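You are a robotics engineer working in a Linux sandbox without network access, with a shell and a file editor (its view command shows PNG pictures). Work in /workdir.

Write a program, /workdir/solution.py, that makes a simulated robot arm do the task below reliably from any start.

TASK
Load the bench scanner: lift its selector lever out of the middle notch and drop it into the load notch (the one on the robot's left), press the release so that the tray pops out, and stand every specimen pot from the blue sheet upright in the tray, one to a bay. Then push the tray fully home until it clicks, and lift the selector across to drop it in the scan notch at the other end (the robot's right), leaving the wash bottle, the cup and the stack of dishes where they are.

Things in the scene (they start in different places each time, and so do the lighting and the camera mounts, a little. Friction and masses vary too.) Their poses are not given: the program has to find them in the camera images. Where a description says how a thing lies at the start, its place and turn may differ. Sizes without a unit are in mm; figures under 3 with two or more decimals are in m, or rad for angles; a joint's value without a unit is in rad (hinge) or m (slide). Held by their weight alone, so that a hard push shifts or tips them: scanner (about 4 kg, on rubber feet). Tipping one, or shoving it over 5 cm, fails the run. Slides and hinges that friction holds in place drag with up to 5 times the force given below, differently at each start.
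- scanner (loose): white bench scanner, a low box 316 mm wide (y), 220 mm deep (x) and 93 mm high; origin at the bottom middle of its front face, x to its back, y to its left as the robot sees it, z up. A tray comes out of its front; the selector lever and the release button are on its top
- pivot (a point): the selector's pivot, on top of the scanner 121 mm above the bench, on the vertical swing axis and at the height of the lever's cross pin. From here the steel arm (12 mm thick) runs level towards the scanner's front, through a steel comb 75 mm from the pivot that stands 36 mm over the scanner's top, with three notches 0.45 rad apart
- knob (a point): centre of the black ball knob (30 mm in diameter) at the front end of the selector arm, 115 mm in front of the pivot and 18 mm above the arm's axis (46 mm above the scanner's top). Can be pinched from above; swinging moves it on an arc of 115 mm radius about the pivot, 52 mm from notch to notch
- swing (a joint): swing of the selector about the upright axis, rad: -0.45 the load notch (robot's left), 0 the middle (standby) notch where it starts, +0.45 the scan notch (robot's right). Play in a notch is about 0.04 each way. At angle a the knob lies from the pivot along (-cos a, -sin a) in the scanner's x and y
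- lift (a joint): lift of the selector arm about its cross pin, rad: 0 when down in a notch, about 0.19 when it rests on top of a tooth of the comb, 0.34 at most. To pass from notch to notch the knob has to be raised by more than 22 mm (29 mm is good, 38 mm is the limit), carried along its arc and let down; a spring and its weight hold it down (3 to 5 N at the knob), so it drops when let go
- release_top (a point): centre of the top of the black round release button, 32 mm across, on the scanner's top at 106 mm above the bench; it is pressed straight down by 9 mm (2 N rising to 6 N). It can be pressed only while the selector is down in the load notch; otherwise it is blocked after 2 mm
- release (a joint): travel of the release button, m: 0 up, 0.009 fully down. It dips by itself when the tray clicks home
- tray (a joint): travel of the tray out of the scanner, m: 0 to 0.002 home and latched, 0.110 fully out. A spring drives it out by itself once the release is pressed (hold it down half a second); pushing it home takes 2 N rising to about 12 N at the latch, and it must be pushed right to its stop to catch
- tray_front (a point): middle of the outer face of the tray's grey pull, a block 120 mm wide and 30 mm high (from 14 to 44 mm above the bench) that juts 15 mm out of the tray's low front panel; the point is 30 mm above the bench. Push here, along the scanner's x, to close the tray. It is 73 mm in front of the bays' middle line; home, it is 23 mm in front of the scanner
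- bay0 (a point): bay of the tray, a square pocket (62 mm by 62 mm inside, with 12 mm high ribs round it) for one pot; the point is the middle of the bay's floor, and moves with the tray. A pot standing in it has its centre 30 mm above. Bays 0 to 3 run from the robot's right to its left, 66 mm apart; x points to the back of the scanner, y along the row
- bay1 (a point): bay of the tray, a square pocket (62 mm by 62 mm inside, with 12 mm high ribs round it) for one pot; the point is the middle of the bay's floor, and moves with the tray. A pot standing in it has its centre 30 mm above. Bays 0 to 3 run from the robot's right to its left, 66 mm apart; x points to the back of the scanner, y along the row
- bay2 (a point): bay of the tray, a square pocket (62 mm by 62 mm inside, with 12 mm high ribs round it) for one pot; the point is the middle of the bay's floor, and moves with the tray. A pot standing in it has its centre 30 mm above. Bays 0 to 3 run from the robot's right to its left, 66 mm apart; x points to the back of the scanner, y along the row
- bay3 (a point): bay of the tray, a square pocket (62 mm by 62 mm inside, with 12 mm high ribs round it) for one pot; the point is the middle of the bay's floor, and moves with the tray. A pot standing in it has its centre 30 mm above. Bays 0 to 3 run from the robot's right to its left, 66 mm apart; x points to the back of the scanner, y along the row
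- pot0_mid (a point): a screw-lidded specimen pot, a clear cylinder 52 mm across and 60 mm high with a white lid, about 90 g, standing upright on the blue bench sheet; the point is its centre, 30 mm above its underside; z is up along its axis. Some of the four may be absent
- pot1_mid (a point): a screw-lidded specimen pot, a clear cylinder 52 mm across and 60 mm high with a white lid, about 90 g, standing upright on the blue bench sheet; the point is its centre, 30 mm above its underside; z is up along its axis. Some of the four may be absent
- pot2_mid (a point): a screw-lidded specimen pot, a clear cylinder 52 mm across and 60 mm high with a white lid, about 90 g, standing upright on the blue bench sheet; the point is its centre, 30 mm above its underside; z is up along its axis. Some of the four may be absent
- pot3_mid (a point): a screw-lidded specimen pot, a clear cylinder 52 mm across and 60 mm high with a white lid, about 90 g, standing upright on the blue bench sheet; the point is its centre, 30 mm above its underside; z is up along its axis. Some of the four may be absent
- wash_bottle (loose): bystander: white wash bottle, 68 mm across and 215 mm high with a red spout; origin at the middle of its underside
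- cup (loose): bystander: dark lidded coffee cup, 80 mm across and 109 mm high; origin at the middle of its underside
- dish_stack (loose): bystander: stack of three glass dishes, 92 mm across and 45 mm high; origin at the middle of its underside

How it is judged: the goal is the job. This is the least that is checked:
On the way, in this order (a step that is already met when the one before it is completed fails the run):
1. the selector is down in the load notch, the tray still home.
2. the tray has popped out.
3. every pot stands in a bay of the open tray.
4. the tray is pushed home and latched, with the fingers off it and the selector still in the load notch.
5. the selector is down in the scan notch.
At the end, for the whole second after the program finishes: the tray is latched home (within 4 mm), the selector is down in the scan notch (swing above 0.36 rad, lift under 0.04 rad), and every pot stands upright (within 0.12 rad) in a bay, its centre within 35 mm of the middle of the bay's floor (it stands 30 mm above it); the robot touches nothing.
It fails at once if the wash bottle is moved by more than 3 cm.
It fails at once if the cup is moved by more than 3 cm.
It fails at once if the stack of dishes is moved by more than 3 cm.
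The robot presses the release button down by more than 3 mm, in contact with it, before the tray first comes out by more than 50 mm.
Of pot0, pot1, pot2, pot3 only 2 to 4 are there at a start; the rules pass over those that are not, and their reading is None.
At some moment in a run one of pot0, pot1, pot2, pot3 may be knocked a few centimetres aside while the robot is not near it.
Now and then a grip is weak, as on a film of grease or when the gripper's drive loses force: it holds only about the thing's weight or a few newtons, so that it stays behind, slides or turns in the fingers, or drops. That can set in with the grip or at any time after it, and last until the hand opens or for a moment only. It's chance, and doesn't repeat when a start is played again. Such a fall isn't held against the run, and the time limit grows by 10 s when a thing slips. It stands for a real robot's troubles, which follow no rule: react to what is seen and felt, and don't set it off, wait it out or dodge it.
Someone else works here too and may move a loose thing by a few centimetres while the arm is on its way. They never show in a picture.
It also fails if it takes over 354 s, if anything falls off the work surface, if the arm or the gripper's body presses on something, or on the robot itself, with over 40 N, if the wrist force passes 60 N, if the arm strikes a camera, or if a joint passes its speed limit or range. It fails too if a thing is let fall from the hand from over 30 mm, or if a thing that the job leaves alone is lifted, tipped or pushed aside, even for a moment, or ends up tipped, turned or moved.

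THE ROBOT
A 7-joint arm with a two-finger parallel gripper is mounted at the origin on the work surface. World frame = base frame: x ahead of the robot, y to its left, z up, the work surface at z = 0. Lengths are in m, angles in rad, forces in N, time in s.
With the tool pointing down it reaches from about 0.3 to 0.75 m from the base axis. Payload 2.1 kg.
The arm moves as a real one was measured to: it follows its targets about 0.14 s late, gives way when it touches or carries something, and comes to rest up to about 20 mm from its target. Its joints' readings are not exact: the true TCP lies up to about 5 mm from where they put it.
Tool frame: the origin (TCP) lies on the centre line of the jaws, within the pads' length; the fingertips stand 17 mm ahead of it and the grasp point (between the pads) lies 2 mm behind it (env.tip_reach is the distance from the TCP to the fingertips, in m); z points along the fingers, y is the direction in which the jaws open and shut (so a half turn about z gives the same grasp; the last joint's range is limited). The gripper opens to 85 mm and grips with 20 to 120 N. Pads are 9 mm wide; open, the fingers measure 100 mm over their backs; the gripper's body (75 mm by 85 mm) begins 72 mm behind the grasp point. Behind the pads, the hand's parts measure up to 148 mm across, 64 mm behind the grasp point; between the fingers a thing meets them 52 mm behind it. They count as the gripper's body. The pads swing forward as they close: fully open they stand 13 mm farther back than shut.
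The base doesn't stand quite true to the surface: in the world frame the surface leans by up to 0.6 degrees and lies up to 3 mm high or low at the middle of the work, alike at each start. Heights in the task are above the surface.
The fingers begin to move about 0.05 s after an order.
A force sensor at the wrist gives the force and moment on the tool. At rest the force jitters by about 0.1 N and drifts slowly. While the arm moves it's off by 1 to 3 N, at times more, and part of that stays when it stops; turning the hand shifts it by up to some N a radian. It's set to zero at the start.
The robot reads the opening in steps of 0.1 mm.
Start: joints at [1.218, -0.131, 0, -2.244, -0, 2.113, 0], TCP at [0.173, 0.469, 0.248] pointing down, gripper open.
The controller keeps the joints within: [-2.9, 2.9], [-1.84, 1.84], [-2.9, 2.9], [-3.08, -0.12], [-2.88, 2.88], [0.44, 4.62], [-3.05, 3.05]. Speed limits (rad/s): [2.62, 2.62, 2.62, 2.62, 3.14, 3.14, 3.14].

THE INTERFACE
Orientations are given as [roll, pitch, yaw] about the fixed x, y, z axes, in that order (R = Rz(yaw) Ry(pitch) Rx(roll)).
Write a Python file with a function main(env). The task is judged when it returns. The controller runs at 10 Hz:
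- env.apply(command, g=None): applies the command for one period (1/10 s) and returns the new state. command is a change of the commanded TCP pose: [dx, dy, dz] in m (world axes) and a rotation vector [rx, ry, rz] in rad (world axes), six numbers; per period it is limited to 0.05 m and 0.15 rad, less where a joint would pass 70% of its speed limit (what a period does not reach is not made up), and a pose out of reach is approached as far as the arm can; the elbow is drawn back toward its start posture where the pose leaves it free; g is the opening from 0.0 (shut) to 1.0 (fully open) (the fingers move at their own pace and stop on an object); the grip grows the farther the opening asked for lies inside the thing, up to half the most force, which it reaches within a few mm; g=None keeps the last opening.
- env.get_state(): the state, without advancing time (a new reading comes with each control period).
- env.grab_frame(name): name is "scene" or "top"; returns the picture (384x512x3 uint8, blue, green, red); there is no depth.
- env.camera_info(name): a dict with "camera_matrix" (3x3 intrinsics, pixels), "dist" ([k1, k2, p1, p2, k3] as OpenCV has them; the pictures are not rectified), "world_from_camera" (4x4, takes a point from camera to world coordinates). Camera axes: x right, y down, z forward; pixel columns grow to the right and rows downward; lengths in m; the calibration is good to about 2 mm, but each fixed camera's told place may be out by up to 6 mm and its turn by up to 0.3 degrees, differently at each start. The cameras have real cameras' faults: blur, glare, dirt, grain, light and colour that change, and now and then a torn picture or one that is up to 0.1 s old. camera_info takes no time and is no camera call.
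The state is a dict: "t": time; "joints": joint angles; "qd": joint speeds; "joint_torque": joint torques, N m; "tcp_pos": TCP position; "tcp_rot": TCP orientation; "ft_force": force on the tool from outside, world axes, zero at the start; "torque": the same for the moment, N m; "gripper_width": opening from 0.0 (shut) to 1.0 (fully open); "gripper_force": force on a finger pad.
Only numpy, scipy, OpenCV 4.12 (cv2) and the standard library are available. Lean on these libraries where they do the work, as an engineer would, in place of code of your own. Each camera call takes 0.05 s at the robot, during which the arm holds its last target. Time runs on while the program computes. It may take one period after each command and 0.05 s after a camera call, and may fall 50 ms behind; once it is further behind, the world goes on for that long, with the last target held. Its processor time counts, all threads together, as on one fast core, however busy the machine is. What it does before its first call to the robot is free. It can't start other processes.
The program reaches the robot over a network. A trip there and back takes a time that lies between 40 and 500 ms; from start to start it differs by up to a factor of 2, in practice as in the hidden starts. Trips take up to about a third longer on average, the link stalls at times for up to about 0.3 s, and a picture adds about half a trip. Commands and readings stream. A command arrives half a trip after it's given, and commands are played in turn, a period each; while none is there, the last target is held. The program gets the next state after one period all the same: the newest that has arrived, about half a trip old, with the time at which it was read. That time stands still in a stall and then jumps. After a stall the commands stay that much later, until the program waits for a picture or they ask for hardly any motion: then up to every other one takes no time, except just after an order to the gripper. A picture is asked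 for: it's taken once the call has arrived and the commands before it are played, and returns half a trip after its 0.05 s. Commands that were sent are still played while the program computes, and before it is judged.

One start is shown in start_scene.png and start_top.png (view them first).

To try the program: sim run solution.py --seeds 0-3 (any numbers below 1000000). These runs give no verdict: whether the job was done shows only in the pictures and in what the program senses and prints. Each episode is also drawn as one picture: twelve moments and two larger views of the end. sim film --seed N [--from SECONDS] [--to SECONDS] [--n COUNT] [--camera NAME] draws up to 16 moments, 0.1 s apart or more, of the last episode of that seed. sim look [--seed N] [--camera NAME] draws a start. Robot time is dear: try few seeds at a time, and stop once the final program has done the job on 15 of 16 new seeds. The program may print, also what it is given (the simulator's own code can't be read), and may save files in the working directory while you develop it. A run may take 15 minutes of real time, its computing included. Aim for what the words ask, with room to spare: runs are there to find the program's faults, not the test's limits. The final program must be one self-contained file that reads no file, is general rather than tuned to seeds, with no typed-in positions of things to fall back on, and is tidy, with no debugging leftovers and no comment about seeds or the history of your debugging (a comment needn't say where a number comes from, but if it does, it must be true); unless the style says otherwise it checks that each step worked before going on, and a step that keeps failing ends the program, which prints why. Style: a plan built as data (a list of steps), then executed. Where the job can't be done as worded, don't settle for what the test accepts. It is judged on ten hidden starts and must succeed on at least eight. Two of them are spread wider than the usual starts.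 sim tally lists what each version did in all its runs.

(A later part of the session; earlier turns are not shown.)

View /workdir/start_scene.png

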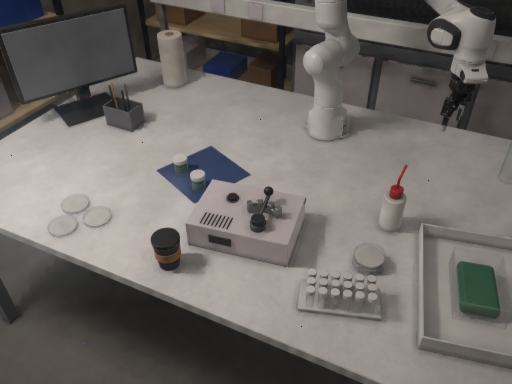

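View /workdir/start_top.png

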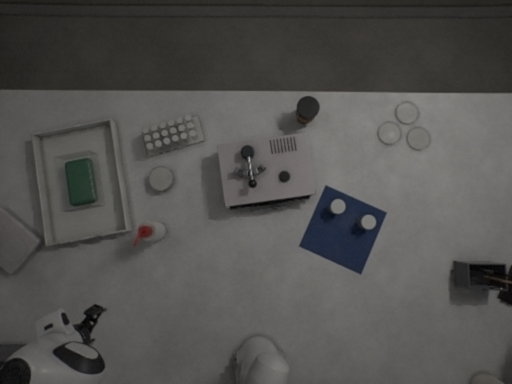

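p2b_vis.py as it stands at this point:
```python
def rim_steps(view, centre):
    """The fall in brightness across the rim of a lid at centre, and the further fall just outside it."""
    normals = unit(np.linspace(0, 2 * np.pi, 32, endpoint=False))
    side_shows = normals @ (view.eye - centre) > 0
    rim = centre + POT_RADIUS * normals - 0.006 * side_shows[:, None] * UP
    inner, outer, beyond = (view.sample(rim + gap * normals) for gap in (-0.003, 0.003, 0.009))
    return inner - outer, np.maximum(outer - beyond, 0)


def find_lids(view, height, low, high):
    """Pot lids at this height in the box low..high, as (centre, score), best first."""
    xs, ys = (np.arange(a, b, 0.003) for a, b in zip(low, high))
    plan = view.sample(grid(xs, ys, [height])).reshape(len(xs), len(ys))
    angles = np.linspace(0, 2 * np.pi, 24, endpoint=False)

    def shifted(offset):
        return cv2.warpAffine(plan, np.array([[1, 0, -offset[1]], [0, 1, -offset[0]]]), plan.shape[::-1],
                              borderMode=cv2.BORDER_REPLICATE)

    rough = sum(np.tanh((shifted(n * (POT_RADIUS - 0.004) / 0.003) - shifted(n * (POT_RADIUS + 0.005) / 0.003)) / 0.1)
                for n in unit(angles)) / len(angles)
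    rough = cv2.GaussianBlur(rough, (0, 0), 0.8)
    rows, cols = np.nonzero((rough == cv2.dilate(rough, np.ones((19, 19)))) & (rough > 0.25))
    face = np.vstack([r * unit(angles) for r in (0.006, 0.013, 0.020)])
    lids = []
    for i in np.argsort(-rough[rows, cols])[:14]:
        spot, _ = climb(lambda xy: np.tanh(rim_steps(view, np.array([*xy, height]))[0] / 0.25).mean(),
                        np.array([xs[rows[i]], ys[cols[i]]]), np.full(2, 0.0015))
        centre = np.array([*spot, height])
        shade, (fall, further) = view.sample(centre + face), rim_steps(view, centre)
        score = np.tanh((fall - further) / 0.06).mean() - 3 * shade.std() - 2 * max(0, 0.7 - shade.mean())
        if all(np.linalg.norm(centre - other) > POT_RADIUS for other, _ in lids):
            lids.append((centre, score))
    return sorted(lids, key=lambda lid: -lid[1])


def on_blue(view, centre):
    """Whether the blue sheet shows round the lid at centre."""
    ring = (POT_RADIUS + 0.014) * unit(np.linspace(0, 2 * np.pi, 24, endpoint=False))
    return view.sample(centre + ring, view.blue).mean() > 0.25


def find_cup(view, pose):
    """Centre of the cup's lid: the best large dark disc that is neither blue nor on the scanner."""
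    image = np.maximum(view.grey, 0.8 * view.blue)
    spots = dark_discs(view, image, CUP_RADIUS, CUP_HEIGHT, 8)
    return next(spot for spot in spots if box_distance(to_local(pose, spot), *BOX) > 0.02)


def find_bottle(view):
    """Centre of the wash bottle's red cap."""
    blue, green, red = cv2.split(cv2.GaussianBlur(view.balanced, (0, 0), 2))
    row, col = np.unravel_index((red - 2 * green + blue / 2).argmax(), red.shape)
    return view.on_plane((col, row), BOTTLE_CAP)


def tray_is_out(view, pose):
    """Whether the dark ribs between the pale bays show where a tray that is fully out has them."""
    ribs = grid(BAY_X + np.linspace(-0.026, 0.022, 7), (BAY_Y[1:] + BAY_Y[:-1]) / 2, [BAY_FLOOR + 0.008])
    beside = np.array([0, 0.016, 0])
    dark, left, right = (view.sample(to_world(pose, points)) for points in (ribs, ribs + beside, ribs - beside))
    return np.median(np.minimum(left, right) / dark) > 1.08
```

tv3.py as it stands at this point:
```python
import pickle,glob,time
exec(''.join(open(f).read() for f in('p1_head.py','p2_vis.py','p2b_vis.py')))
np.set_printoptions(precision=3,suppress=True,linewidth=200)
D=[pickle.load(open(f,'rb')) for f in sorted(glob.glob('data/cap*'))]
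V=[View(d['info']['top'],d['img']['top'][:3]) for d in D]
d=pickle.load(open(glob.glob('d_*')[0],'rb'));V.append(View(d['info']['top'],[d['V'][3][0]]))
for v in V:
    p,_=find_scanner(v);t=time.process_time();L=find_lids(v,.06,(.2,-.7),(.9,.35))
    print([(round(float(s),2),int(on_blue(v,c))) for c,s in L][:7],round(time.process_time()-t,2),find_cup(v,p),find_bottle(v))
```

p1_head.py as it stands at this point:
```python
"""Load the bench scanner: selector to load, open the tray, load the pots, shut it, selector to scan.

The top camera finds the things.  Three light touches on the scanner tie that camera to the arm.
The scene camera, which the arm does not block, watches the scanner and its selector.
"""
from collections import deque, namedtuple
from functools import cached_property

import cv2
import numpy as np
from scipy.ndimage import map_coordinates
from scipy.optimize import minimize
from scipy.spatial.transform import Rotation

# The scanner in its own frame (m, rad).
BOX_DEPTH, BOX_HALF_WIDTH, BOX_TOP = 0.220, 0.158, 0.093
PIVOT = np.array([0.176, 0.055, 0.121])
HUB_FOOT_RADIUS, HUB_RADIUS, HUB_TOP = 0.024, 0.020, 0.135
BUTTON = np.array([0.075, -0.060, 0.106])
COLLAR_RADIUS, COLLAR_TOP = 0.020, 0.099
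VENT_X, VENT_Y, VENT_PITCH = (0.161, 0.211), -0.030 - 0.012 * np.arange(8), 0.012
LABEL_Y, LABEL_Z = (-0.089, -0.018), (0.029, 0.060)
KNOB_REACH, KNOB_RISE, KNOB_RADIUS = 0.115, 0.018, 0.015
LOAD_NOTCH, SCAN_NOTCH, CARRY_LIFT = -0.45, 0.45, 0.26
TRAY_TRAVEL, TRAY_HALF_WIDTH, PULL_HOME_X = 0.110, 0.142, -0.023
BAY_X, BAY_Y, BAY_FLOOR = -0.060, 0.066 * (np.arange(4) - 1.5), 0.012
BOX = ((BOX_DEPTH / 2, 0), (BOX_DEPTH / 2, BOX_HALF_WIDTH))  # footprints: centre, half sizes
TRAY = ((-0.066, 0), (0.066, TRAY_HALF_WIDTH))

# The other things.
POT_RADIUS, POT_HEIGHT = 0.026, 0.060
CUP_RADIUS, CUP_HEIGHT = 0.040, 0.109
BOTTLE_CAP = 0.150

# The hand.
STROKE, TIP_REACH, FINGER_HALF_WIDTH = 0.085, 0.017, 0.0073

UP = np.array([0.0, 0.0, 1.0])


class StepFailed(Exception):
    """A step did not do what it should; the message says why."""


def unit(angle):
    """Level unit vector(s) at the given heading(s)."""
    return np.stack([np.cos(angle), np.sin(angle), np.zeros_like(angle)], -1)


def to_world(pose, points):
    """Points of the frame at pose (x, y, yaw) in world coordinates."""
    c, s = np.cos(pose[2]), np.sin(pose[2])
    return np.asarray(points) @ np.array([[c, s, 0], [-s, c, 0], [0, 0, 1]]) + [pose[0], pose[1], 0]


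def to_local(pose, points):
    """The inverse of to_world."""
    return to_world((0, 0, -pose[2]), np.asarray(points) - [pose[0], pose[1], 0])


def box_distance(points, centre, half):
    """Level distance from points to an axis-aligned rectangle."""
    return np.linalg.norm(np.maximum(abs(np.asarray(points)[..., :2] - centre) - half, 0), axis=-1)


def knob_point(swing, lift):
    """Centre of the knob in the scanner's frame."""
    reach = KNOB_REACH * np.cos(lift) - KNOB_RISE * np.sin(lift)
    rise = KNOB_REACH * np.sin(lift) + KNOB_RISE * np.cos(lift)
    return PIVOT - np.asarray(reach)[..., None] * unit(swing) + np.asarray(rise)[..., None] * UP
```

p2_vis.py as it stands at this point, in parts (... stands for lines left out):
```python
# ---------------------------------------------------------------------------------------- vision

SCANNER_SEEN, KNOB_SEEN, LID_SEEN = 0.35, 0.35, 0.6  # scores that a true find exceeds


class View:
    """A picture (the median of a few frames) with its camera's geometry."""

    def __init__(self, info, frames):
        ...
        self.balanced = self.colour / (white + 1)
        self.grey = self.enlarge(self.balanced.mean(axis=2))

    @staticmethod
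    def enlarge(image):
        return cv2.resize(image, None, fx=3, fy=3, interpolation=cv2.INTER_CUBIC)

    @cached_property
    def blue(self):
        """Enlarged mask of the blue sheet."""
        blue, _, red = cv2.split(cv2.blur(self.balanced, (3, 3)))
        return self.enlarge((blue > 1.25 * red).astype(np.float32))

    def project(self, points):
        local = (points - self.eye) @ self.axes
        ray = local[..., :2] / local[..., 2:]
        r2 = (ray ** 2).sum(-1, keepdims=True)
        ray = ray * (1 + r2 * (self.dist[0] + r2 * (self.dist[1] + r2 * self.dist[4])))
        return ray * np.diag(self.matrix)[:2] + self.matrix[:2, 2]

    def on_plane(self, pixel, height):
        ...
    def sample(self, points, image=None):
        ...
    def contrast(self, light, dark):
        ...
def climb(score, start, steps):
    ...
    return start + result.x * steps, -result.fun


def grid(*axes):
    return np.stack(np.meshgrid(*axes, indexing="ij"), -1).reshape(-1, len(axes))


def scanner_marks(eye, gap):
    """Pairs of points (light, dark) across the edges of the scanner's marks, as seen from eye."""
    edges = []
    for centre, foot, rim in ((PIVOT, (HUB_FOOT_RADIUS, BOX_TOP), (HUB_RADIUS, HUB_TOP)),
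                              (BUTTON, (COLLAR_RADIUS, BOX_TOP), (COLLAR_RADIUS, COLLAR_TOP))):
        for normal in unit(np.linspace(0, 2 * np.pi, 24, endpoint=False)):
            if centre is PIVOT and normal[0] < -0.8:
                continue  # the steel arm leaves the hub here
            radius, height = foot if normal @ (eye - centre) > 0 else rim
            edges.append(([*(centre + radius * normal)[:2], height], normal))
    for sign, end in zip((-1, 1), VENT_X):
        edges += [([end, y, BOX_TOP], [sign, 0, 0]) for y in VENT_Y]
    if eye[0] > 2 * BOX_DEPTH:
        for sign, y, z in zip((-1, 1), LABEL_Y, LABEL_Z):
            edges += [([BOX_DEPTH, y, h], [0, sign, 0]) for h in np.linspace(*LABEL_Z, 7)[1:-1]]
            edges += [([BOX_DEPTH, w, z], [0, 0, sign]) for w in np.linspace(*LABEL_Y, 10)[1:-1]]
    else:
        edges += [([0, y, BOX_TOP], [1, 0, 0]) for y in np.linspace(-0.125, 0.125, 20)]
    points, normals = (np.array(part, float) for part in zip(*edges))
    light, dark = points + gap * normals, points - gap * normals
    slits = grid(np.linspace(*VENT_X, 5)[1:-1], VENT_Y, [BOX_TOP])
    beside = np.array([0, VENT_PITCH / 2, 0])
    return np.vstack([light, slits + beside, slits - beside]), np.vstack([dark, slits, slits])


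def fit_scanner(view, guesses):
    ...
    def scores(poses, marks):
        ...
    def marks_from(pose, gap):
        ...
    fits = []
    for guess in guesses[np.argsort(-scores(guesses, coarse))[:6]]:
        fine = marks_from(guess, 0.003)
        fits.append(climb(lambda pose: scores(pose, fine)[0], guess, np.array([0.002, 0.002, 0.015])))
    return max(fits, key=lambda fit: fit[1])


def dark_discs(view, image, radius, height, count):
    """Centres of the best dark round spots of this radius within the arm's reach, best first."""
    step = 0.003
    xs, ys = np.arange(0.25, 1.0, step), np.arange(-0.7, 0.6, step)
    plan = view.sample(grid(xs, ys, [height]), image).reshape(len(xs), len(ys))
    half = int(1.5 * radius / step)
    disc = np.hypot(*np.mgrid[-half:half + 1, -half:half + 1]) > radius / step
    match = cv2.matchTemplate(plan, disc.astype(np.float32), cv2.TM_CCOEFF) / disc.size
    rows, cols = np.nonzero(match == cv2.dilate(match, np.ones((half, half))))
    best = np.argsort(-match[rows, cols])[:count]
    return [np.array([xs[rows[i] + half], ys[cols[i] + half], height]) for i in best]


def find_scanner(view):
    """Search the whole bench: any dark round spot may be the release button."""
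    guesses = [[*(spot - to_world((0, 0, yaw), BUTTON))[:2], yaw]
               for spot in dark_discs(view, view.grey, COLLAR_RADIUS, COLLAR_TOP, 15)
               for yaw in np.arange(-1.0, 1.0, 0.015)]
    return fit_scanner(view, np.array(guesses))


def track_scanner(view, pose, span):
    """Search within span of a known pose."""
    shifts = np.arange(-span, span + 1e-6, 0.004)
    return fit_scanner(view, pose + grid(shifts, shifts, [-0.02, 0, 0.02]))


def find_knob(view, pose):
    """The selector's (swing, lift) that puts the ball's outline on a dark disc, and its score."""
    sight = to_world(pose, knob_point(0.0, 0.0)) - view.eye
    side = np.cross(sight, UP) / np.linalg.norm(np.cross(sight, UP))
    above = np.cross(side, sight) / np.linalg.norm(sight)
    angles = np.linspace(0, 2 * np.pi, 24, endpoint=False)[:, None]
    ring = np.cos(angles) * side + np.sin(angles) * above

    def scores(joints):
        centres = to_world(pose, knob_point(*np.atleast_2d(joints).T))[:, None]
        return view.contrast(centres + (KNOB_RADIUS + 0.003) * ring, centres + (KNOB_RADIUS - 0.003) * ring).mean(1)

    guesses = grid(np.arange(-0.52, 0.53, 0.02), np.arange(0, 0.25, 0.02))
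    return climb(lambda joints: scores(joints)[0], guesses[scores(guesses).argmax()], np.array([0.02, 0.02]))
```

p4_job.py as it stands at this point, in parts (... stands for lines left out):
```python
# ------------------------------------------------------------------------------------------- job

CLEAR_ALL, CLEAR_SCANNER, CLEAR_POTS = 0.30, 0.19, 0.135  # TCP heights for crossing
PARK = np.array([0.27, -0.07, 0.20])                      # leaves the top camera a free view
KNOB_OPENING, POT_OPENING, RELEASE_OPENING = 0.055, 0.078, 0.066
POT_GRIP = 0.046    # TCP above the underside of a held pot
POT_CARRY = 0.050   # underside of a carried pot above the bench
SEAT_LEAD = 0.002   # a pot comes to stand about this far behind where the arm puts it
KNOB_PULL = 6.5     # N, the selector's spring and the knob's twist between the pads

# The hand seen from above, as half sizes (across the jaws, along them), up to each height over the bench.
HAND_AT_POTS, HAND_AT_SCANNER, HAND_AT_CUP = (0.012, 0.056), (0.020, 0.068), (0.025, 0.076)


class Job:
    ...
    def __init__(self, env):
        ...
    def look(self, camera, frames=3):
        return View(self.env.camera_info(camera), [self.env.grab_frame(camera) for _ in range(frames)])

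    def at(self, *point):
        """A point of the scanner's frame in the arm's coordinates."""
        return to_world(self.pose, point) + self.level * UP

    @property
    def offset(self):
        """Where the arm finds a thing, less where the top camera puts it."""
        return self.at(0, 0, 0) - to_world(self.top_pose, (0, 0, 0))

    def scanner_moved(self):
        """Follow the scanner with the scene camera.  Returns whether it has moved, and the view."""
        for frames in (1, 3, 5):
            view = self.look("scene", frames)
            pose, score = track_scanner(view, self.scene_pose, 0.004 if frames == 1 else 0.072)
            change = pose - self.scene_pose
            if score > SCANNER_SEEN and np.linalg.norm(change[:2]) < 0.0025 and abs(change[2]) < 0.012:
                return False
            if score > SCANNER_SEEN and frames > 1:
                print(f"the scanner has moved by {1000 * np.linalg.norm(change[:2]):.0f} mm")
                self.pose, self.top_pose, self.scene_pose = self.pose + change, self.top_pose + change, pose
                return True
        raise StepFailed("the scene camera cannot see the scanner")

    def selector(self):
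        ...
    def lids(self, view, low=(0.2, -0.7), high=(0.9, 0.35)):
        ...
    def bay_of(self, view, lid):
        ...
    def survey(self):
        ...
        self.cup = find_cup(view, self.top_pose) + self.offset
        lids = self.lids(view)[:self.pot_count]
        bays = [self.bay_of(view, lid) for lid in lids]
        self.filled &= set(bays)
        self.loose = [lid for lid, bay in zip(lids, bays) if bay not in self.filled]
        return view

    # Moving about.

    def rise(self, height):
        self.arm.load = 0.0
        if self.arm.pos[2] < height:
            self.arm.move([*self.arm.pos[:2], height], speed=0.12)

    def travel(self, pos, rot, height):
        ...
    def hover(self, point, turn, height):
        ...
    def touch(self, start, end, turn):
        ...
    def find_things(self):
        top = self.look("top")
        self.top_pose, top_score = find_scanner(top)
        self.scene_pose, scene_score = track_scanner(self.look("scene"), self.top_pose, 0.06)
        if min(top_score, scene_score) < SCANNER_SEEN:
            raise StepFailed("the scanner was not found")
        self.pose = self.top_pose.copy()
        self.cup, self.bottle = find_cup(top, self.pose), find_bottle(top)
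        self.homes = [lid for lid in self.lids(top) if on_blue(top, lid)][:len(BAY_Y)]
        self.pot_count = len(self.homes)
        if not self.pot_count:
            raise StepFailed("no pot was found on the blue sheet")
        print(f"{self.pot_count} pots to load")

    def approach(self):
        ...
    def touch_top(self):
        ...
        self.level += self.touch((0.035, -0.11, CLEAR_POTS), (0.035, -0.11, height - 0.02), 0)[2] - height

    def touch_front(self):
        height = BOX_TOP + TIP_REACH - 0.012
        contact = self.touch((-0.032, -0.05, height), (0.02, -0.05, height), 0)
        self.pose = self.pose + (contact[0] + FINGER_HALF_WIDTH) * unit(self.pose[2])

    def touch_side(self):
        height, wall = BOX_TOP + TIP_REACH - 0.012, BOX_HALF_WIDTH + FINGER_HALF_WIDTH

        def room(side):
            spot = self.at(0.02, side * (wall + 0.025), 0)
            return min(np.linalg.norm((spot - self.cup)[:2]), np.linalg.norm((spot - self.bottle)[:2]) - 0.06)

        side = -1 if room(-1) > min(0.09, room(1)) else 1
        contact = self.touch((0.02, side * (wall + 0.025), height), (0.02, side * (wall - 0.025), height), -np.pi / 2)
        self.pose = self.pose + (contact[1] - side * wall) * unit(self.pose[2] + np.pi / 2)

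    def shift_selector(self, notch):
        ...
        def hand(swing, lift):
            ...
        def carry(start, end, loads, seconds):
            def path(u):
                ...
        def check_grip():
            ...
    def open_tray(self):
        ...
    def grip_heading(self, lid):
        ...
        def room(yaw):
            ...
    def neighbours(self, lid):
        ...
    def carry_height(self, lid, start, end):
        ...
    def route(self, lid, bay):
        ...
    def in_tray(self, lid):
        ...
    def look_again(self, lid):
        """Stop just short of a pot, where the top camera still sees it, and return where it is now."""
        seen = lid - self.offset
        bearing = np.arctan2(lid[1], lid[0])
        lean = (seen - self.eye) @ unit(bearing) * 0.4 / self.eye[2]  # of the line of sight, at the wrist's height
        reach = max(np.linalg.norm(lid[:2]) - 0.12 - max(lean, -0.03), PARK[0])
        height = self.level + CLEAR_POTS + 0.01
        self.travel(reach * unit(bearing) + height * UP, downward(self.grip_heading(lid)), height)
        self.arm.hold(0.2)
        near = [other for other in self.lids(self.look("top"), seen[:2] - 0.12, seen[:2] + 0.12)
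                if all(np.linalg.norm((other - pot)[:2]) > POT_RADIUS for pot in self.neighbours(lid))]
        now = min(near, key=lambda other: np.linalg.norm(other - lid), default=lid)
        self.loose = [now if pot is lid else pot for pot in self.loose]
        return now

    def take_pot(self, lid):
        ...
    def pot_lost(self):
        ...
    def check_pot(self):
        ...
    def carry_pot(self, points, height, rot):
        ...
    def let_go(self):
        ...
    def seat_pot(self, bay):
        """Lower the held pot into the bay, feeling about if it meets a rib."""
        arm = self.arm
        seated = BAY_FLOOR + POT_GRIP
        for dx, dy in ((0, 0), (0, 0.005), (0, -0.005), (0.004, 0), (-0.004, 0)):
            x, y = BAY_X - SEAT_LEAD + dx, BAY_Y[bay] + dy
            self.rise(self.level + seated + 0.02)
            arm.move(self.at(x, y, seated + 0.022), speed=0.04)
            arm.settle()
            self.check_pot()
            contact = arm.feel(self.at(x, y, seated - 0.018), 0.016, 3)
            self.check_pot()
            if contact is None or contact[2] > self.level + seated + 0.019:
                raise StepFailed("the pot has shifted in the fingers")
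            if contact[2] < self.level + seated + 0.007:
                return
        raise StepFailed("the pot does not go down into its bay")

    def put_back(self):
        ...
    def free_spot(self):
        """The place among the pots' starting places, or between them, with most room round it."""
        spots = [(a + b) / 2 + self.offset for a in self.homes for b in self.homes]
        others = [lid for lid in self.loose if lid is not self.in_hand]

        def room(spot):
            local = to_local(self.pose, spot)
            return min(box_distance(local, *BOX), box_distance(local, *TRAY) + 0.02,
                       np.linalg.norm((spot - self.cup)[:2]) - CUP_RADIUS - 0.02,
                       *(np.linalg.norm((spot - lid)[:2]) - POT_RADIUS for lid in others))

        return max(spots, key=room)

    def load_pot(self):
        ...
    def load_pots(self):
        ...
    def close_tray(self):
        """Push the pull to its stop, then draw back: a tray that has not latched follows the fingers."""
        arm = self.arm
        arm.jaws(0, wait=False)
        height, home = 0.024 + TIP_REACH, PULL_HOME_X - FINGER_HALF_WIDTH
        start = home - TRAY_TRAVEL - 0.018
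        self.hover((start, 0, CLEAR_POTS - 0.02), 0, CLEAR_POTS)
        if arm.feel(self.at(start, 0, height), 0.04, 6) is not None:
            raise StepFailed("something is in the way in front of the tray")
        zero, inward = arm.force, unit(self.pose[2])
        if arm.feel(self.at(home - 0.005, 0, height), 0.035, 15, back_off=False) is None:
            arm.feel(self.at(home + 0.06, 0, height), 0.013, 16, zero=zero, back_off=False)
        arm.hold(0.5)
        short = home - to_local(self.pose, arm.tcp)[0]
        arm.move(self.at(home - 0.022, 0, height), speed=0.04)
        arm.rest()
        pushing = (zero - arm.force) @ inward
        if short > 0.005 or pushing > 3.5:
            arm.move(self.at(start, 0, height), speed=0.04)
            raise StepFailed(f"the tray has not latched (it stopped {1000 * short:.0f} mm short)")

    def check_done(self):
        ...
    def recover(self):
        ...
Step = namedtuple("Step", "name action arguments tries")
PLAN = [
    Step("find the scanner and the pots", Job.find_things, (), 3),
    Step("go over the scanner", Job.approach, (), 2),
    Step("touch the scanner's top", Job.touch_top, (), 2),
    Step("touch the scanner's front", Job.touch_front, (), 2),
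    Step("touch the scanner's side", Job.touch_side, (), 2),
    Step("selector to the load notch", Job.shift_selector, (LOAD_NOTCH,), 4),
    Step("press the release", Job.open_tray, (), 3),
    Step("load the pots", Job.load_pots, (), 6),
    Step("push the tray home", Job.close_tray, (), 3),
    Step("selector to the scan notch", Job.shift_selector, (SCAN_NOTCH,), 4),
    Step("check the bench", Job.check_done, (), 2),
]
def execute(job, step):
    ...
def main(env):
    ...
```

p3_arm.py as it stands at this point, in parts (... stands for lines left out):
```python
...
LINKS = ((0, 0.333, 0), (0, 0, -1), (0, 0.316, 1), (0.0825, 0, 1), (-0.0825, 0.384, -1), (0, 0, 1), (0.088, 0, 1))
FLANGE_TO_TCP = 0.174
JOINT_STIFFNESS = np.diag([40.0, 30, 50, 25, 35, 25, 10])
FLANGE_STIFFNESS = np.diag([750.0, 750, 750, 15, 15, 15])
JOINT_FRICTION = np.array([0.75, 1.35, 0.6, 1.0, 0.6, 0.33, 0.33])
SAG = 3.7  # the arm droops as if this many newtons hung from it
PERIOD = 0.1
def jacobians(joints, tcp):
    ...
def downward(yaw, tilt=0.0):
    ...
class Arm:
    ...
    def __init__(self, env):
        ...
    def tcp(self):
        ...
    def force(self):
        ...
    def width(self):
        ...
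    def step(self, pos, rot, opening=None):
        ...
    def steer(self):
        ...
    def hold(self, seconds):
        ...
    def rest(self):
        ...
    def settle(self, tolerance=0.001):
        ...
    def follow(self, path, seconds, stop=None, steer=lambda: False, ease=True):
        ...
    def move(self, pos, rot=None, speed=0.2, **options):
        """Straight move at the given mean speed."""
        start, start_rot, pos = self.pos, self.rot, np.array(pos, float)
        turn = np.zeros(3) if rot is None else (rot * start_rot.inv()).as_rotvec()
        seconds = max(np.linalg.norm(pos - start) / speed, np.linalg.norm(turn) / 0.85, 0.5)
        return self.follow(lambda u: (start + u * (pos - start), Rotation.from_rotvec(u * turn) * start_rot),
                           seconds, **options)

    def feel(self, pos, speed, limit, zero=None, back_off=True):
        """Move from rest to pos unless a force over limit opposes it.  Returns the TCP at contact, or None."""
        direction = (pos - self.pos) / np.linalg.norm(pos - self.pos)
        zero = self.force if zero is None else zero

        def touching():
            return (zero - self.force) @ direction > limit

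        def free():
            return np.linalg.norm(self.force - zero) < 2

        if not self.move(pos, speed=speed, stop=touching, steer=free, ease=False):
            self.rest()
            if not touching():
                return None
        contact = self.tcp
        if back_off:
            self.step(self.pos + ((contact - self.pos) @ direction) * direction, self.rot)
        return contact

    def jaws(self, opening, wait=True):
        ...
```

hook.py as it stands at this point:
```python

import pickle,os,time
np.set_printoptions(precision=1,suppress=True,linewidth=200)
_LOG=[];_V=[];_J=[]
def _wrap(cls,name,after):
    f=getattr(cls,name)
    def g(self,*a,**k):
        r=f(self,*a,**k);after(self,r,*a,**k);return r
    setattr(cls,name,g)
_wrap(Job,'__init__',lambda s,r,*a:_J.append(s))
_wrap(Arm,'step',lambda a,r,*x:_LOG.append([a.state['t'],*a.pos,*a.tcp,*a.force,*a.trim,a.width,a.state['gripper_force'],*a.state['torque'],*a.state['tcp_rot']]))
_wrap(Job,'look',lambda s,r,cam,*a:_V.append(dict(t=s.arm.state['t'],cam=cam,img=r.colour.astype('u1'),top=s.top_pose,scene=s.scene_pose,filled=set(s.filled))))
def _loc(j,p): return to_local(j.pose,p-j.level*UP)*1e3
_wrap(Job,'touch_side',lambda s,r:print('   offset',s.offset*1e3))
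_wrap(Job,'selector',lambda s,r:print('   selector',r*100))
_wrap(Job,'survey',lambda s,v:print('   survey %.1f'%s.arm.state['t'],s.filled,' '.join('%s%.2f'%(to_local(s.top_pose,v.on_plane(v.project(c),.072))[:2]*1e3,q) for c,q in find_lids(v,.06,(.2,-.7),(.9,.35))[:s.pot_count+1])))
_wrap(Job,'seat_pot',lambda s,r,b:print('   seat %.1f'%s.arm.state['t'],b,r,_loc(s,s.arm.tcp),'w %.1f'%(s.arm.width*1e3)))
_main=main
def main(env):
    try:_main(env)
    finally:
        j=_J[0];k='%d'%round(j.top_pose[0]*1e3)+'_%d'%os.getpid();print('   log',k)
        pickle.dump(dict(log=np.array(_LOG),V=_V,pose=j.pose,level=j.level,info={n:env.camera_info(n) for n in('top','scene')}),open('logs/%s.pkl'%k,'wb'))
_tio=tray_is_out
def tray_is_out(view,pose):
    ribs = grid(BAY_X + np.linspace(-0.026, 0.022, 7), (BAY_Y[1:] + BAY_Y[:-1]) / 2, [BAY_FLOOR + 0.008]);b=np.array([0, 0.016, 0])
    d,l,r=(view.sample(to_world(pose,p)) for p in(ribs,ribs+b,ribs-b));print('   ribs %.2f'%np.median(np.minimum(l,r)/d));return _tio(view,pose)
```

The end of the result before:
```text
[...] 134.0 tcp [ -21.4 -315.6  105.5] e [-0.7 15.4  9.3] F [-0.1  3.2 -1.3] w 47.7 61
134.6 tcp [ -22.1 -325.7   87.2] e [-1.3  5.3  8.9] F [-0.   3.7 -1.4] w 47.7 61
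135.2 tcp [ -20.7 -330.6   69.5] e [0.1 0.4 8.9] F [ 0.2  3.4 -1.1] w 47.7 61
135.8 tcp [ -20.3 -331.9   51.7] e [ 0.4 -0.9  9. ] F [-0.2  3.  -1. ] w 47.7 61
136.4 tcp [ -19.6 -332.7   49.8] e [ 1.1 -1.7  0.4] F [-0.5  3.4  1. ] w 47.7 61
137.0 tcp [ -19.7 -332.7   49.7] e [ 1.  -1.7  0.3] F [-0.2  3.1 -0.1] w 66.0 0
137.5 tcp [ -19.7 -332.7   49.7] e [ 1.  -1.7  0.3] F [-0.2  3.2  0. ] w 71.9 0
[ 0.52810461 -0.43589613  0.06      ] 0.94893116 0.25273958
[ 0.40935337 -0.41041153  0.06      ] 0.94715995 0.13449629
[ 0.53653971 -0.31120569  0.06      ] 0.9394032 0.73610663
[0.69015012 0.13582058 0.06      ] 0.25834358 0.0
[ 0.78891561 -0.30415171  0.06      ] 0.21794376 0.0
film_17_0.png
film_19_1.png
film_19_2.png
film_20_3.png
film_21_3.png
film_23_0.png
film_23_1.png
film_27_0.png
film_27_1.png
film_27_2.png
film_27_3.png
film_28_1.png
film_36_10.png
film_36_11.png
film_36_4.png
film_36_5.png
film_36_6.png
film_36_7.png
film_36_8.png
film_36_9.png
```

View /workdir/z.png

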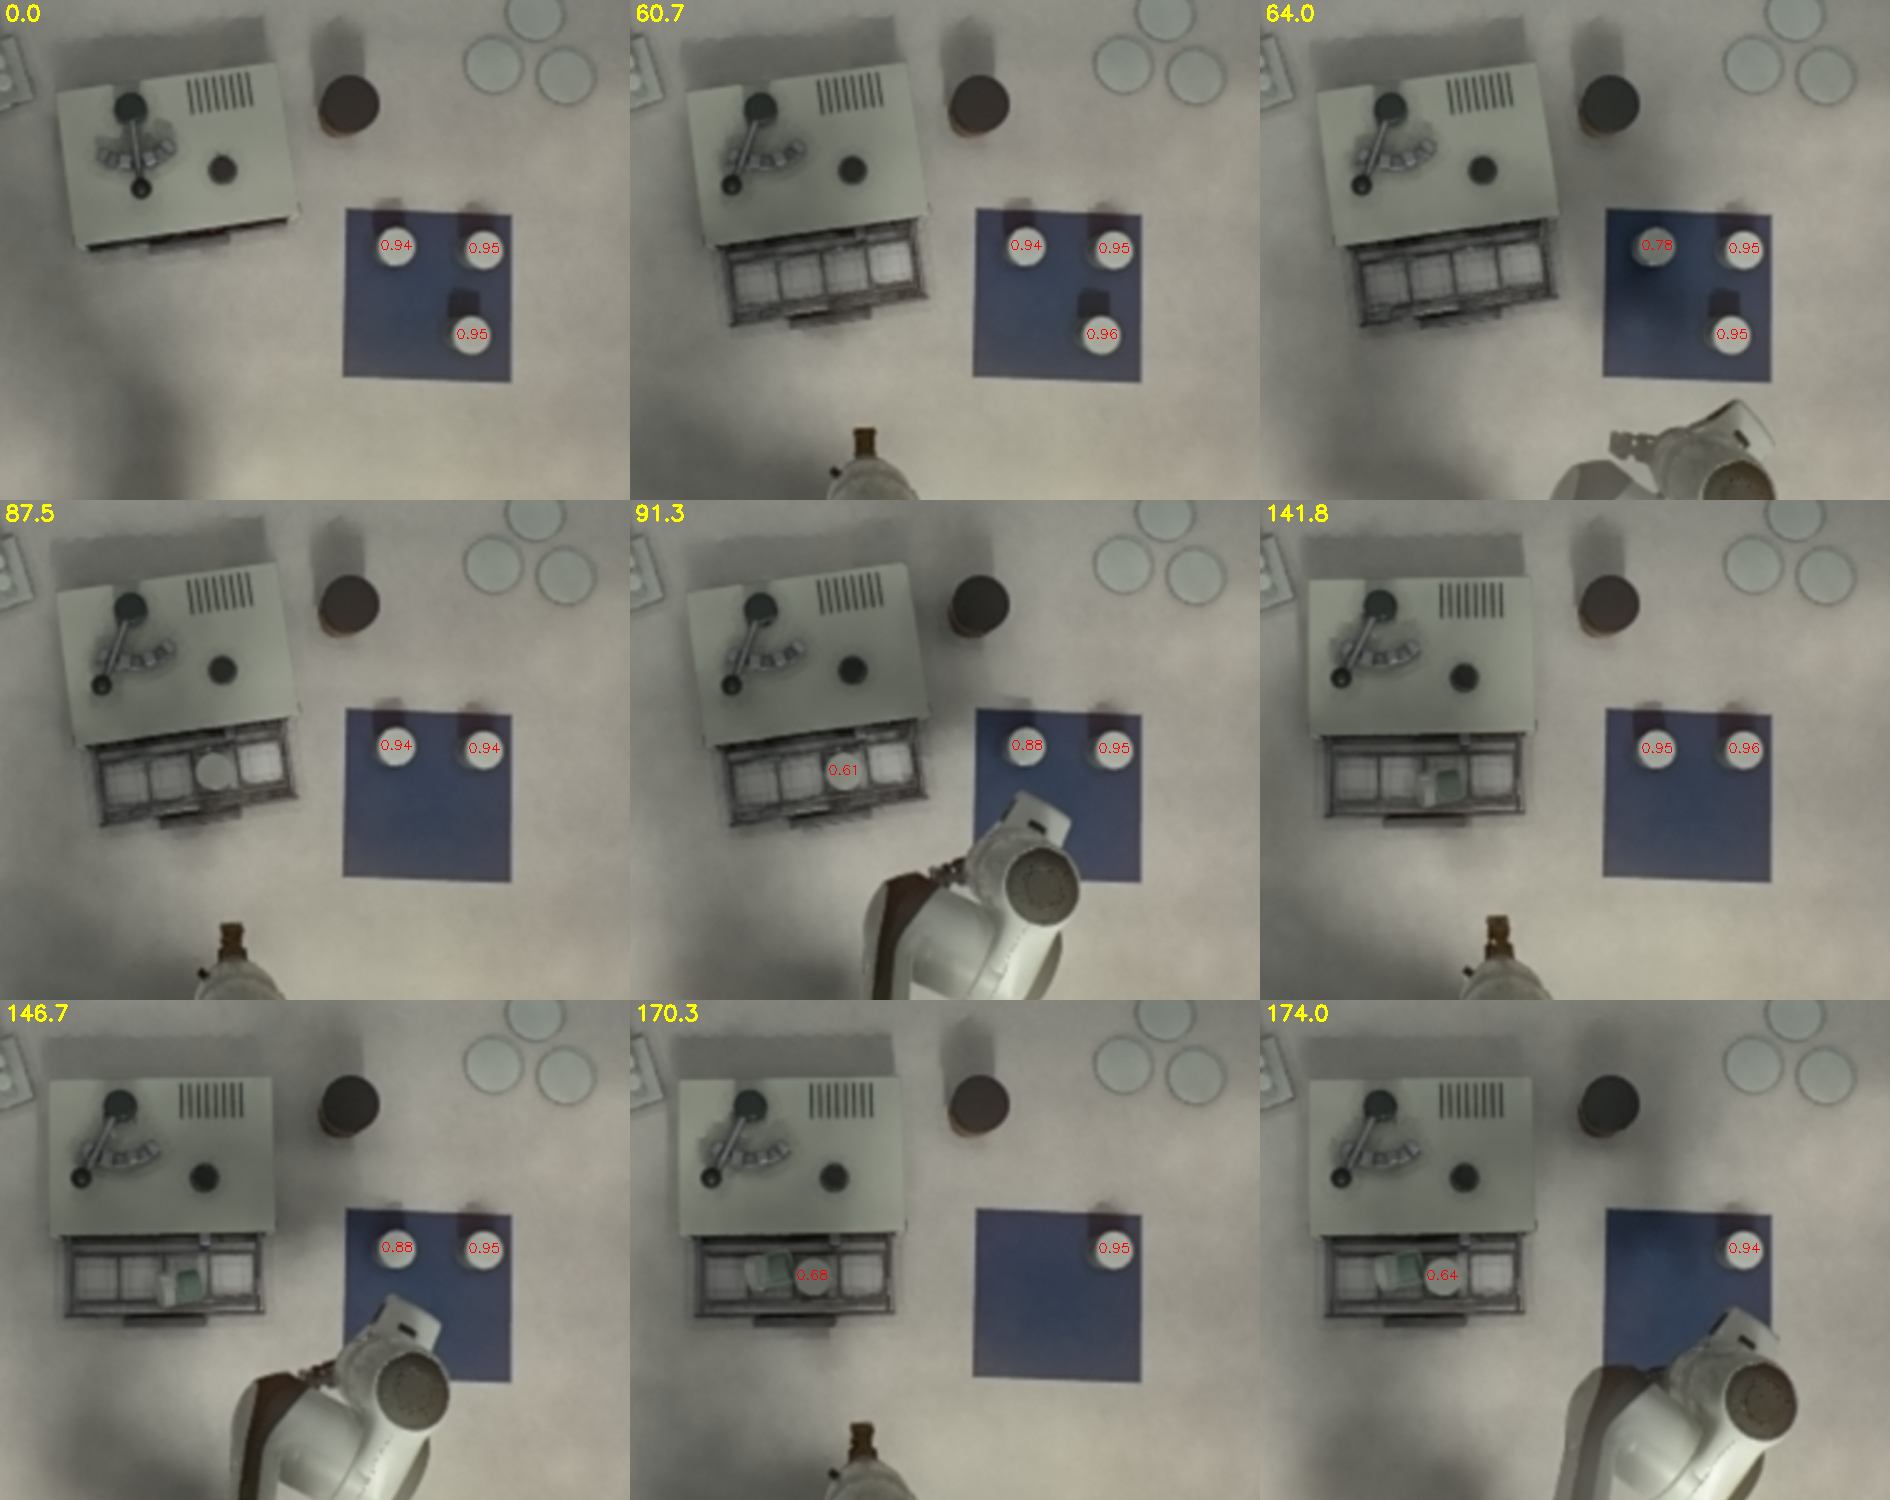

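```bash
cd /workdir; cat > p2b_vis.py <<'E'
def plan_view(view, image, height, low, high):
    """The image as a map of the level plane at this height: (map, xs, ys), a row for each x."""
    xs, ys = (np.arange(a, b, MAP_STEP) for a, b in zip(low, high))
    return view.sample(grid(xs, ys, [height]), image).reshape(len(xs), len(ys)), xs, ys


def ring_steps(plan, radius):
    """For each direction, the fall in value across a circle of this radius round every point of the map."""
    def shifted(offset):
        row, col = offset[:2] / MAP_STEP
        return cv2.warpAffine(plan, np.array([[1, 0, -col], [0, 1, -row]]), plan.shape[1::-1],
                              borderMode=cv2.BORDER_REPLICATE)

    return (shifted((radius - 0.004) * normal) - shifted((radius + 0.005) * normal) for normal in RING)


def peaks(score, xs, ys, spacing, count):
    """The (x, y) of a map's highest local maxima, best first."""
    size = 2 * int(spacing / MAP_STEP) + 1
    rows, cols = np.nonzero(score == cv2.dilate(score, np.ones((size, size))))
    return [np.array([xs[rows[i]], ys[cols[i]]]) for i in np.argsort(-score[rows, cols])[:count]]


def rim_steps(view, centre):
    """The fall in brightness across the rim of a lid at centre, and the further fall just outside it."""
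    side_shows = RING @ (view.eye - centre) > 0
    rim = centre + POT_RADIUS * RING - 0.006 * side_shows[:, None] * UP
    inner, outer, beyond = (view.sample(rim + gap * RING) for gap in (-0.003, 0.003, 0.009))
    return inner - outer, np.maximum(outer - beyond, 0)


def find_lids(view, low, high):
    """Evenly pale discs with a sharp rim, of a pot lid's size and height, as (centre, score), best first."""
    plan, xs, ys = plan_view(view, view.grey, POT_HEIGHT, low, high)
    rough = cv2.GaussianBlur(sum(np.tanh(step / 0.1) for step in ring_steps(plan, POT_RADIUS)), (0, 0), 0.8)
    face = np.vstack([radius * RING for radius in (0.006, 0.013, 0.020)])
    lids = []
    for guess in peaks(rough, xs, ys, POT_RADIUS, 14):
        spot, _ = climb(lambda xy: np.tanh(rim_steps(view, np.array([*xy, POT_HEIGHT]))[0] / 0.25).mean(),
                        guess, np.full(2, 0.0015))
        centre = np.array([*spot, POT_HEIGHT])
        shade, (fall, further) = view.sample(centre + face), rim_steps(view, centre)
        score = np.tanh((fall - further) / 0.06).mean() - 3 * shade.std() - 2 * max(0, 0.7 - shade.mean())
        if all(np.linalg.norm(centre - other) > POT_RADIUS for other, _ in lids):
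            lids.append((centre, score))
    return sorted(lids, key=lambda lid: -lid[1])


def find_cup(view, pose):
    """Centre of the cup's lid: the best evenly dark disc of its size off the scanner, on a ground of any colour."""
    planes = [plan_view(view, view.enlarge(plane), CUP_HEIGHT, *BENCH) for plane in cv2.split(view.balanced)]
    plan, (_, xs, ys) = np.dstack([plane for plane, _, _ in planes]), planes[0]
    rim = sum(np.tanh(np.linalg.norm(step, axis=2) / 0.15) for step in ring_steps(plan, CUP_RADIUS)) / len(RING)
    brightest = cv2.dilate(plan.mean(axis=2), cv2.getStructuringElement(cv2.MORPH_ELLIPSE, (19, 19)))
    spots = [np.array([*xy, CUP_HEIGHT]) for xy in peaks(rim - brightest, xs, ys, CUP_RADIUS, 8)]
    return next(spot for spot in spots if box_distance(to_local(pose, spot), *BOX) > 0.02)


def find_bottle(view):
    """Centre of the wash bottle's red cap."""
    blue, green, red = cv2.split(cv2.GaussianBlur(view.balanced, (0, 0), 2))
    row, col = np.unravel_index((red - 2 * green + blue / 2).argmax(), red.shape)
    return view.on_plane((col, row), BOTTLE_CAP)


def tray_is_out(view, pose):
    """Whether the dark ribs between the pale bays show where a tray that is fully out has them."""
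    ribs = grid(BAY_X + np.linspace(-0.026, 0.022, 7), (BAY_Y[1:] + BAY_Y[:-1]) / 2, [BAY_FLOOR + 0.008])
    beside = np.array([0, 0.016, 0])
    dark, left, right = (view.sample(to_world(pose, points)) for points in (ribs, ribs + beside, ribs - beside))
    return np.median(np.minimum(left, right) / dark) > 1.07


E
python3 - <<'E'
s=open('p1_head.py').read().replace("from functools import cached_property\n","").replace("Three light touches","Four light touches")
open('p1_head.py','w').write(s)
s=open('p2_vis.py').read()
a=s.index("    @cached_property");b=s.index("    def project");s=s[:a]+s[b:]
s=s.replace("SCANNER_SEEN, KNOB_SEEN, LID_SEEN = 0.35, 0.35, 0.6  # scores that a true find exceeds","""SCANNER_SEEN, KNOB_SEEN, LID_SEEN, LID_CERTAIN = 0.35, 0.35, 0.45, 0.7  # scores that a true find exceeds
BENCH = ((0.2, -0.7), (0.95, 0.5))  # the part of the bench that is searched: low and high corner
MAP_STEP = 0.003
RING = unit(np.linspace(0, 2 * np.pi, 24, endpoint=False))""")
a=s.index("def dark_discs");b=s.index("def track_scanner")
s=s[:a]+'''def find_scanner(view):
    """Search the whole bench: any dark round spot may be the release button."""
    plan, xs, ys = plan_view(view, view.grey, COLLAR_TOP, *BENCH)
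    dark_spot = -sum(np.tanh(step / 0.3) for step in ring_steps(plan, COLLAR_RADIUS))
    guesses = [[*(spot - to_world((0, 0, yaw), BUTTON)[:2]), yaw]
               for spot in peaks(dark_spot, xs, ys, COLLAR_RADIUS, 15) for yaw in np.arange(-1.0, 1.0, 0.015)]
    return fit_scanner(view, np.array(guesses))


'''+s[b:]
s=s.replace("for normal in unit(np.linspace(0, 2 * np.pi, 24, endpoint=False)):","for normal in RING:")
s=s.replace("""    angles = np.linspace(0, 2 * np.pi, 24, endpoint=False)[:, None]
    ring = np.cos(angles) * side + np.sin(angles) * above
""","""    ring = RING[:, :1] * side + RING[:, 1:2] * above
""")
# move the map helpers ahead of their first use
t=open('p2b_vis.py').read();k=t.index("def rim_steps")
s=s.replace("def scanner_marks",t[:k]+"def scanner_marks");open('p2b_vis.py','w').write(t[k:])
open('p2_vis.py','w').write(s)

s=open('p4_job.py').read()
a=s.index("    @property\n    def offset");b=s.index("    def scanner_moved")
s=s[:a]+'''    def from_top(self, point):
        """Where the arm finds what the top camera puts at point."""
        return to_world(self.pose, to_local(self.top_pose, point))

    def to_top(self, point):
        return to_world(self.top_pose, to_local(self.pose, point))

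'''+s[b:]
a=s.index("    def lids(");b=s.index("    # Moving about")
s=s[:a]+'''    def lids(self, view):
        """The lids that the top camera shows, as (centre in the arm's coordinates, score), best first."""
        return [(self.from_top(centre), score) for centre, score in find_lids(view, *BENCH)
                if score > LID_SEEN and box_distance(to_local(self.top_pose, centre), *BOX) > 0.01]

    def bay_of(self, view, lid):
        """The bay that a lid is over, or None."""
        seen = view.on_plane(view.project(self.to_top(lid)), POT_HEIGHT + BAY_FLOOR)
        x, y, _ = to_local(self.top_pose, seen)
        bay = int(abs(BAY_Y - y).argmin())
        return bay if max(abs(x - BAY_X), abs(y - BAY_Y[bay])) < 0.012 else None

    def survey(self):
        """Move out of the top camera's way, and find the cup and the pots that are not in their bays."""
        self.travel(PARK, downward(-np.pi / 2), CLEAR_POTS)
        self.arm.hold(0.3)
        self.scanner_moved()
        view = self.look("top")
        pose, score = track_scanner(view, self.top_pose, 0.004)
        if score > SCANNER_SEEN:
            self.top_pose = pose
        self.cup = self.from_top(find_cup(view, self.top_pose))
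        lids = [(lid, score) for lid, score in self.lids(view) if self.bay_of(view, lid) not in self.filled]
        certain = sum(score > LID_CERTAIN for _, score in lids)
        self.pot_count = min(max(self.pot_count, len(self.filled) + certain), len(BAY_Y))
        self.loose = [lid for lid, _ in lids[:self.pot_count - len(self.filled)]]
        return view

'''+s[b:]
s=s.replace("""        self.homes = [lid for lid in self.lids(top) if on_blue(top, lid)][:len(BAY_Y)]
""","""        self.homes = [lid for lid, score in self.lids(top) if score > LID_CERTAIN][:len(BAY_Y)]
""").replace('"no pot was found on the blue sheet"','"no pot was found"')
a=s.index("        contact = self.touch((-0.032");b=s.index("    def touch_side")
s=s[:a]+'''        left, right = (self.touch((-0.032, y, height), (0.02, y, height), 0) for y in (0.06, -0.135))
        slope = (left[0] - right[0]) / (left[1] - right[1])
        if abs(slope) > 0.03:
            raise StepFailed("the touches do not agree with the picture")
        ahead = left[0] - slope * left[1] + FINGER_HALF_WIDTH - ARM_GIVE
        self.pose = self.pose + ahead * unit(self.pose[2]) - [0, 0, slope]

'''+s[b:]
s=s.replace("BAY_X - SEAT_LEAD + dx","BAY_X + dx").replace("SEAT_LEAD = 0.002   # a pot comes to stand about this far behind where the arm puts it","ARM_GIVE = 0.002    # a touch away from the base reads about this much too far")
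s=s.replace("        seen = lid - self.offset\n","").replace("(seen - self.eye) @","(lid - self.eye) @")
s=s.replace("""        near = [other for other in self.lids(self.look("top"), seen[:2] - 0.12, seen[:2] + 0.12)
                if all(np.linalg.norm((other - pot)[:2]) > POT_RADIUS for pot in self.neighbours(lid))]
        now = min(near, key=lambda other: np.linalg.norm(other - lid), default=lid)
""","""        near = [other for other, score in self.lids(self.look("top"))
                if score > LID_CERTAIN and np.linalg.norm(other - lid) < 0.09
                and all(np.linalg.norm((other - pot)[:2]) > POT_RADIUS for pot in self.neighbours(lid))]
        now = min(near, key=lambda other: np.linalg.norm(other - lid), default=lid)
        if np.linalg.norm(now - lid) < 0.003:
            return lid  # it has not moved, and the first picture was free of the arm's shadow
""")
s=s.replace("(a + b) / 2 + self.offset","self.from_top((a + b) / 2)")
a=s.index("        if arm.feel(self.at(home - 0.005");b=s.index("        arm.hold(0.5)\n        short")
s=s[:a]+'''
        def stopped():
            return (zero - arm.force) @ inward > 15 or to_local(self.pose, arm.tcp)[0] > home + 0.007

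        if arm.feel(self.at(home - 0.005, 0, height), 0.035, 15, back_off=False) is None:
            arm.move(self.at(home + 0.06, 0, height), speed=0.013, stop=stopped, ease=False)
'''+s[b:]
s=s.replace("short > 0.005","short > 0.006")
open('p4_job.py','w').write(s)
s=open('p3_arm.py').read()
s=s.replace("limit, zero=None, back_off=True","limit, back_off=True").replace("zero = self.force if zero is None else zero","zero = self.force")
open('p3_arm.py','w').write(s)
E
sed -i 's/find_lids(v,.06,(.2,-.7),(.9,.35))/find_lids(v,*BENCH)/' hook.py sv.py
sed -i "s/print('   offset',s.offset\*1e3)/print('   offset',(s.pose-s.top_pose)*1e3,s.level*1e3)/" hook.py
cat > tv3.py <<'E'
import pickle,glob,time
exec(''.join(open(f).read() for f in('p1_head.py','p2_vis.py','p2b_vis.py')))
np.set_printoptions(precision=3,suppress=True,linewidth=200)
D=[pickle.load(open(f,'rb')) for f in sorted(glob.glob('data/cap*'))]
V=[View(d['info']['top'],d['img']['top'][:3]) for d in D]
for f in glob.glob('logs/*'):
    d=pickle.load(open(f,'rb'));E=[e for e in d['V'] if e['cam']=='top'];V+=[View(d['info']['top'],[e['img']]) for e in (E[1],)]
for v in V:
    t=time.process_time();p,s=find_scanner(v);L=find_lids(v,*BENCH)
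    print(p,'%.2f'%s,[round(float(s),2) for c,s in L][:6],find_cup(v,p),round(time.process_time()-t,2))
E
python3 tv3.py
```

```text
[ 0.59   0.015 -0.001] 0.58 [0.96, 0.96, 0.96, 0.96, 0.25, 0.23] [ 0.758 -0.214  0.109] 0.36
[0.585 0.091 0.231] 0.61 [0.94, 0.9, 0.88, 0.35, 0.34, 0.17] [ 0.755 -0.247  0.109] 0.33
[ 0.565 -0.017  0.114] 0.61 [0.96, 0.95, 0.95, 0.11, 0.11, 0.03] [ 0.731 -0.244  0.109] 0.33
[ 0.523  0.049 -0.009] 0.58 [0.96, 0.95, 0.95, 0.21, 0.2, 0.18] [ 0.755 -0.271  0.109] 0.35
[ 0.597  0.075 -0.108] 0.58 [0.96, 0.96, 0.32, 0.16, 0.16, -0.04] [ 0.752 -0.268  0.109] 0.34
[ 0.489  0.029 -0.23 ] 0.64 [0.95, 0.95, 0.94, 0.43, 0.34, -0.01] [ 0.767 -0.28   0.109] 0.34
[0.522 0.123 0.488] 0.59 [0.95, 0.94, 0.93, 0.88, 0.17, -0.03] [ 0.725 -0.199  0.109] 0.35
[0.533 0.077 0.389] 0.58 [0.95, 0.95, 0.95, 0.26, 0.16, 0.11] [ 0.743 -0.256  0.109] 0.34
[ 0.593  0.08  -0.13 ] 0.60 [0.96, 0.96, 0.95, 0.29, 0.16, 0.09] [ 0.725 -0.25   0.109] 0.34
[0.584 0.085 0.145] 0.59 [0.96, 0.95, 0.95, 0.94, 0.26, 0.12] [ 0.722 -0.25   0.109] 0.36
[ 0.544  0.009 -0.048] 0.61 [0.96, 0.96, 0.96, 0.95, 0.41, 0.36] [ 0.731 -0.256  0.109] 0.34
[ 0.458  0.109 -0.013] 0.54 [0.95, 0.95, 0.28, 0.26, 0.16, 0.1] [ 0.71  -0.277  0.109] 0.32
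[ 0.581  0.09  -0.16 ] 0.60 [0.95, 0.95, 0.95, 0.32, 0.3, 0.2] [ 0.713 -0.247  0.109] 0.34
[ 0.606  0.083 -0.118] 0.55 [0.96, 0.96, 0.95, 0.95, 0.07, -0.0] [ 0.743 -0.229  0.109] 0.32
[0.599 0.046 0.187] 0.58 [0.97, 0.96, 0.27, 0.22, 0.21, 0.16] [ 0.806 -0.229  0.109] 0.33
[ 0.529  0.037 -0.406] 0.63 [0.96, 0.96, 0.95, 0.3, 0.28, 0.22] [ 0.707 -0.283  0.109] 0.34
[ 0.564 -0.017  0.113] 0.58 [0.96, 0.95, 0.94, 0.06, 0.01, 0.0] [ 0.731 -0.244  0.109] 0.34
[ 0.544  0.009 -0.048] 0.61 [0.96, 0.96, 0.95, 0.9, 0.35, 0.21] [ 0.731 -0.256  0.109] 0.32
[0.514 0.067 0.387] 0.58 [0.96, 0.95, 0.95, 0.23, 0.23, 0.2] [ 0.743 -0.256  0.109] 0.31
[0.522 0.123 0.488] 0.61 [0.94, 0.93, 0.86, 0.76, 0.27, 0.1] [ 0.725 -0.202  0.109] 0.32
[ 0.593  0.08  -0.13 ] 0.60 [0.96, 0.95, 0.95, 0.28, 0.13, 0.08] [ 0.725 -0.25   0.109] 0.33
[ 0.458  0.109 -0.013] 0.49 [0.97, 0.96, 0.27, 0.14, 0.12, 0.1] [ 0.71  -0.277  0.109] 0.31
[0.593 0.098 0.148] 0.57 [0.96, 0.95, 0.95, 0.94, 0.05, 0.05] [ 0.722 -0.25   0.109] 0.32
[ 0.597  0.075 -0.106] 0.59 [0.97, 0.96, 0.11, -0.05, -0.1, -0.11] [ 0.752 -0.268  0.109] 0.31
```

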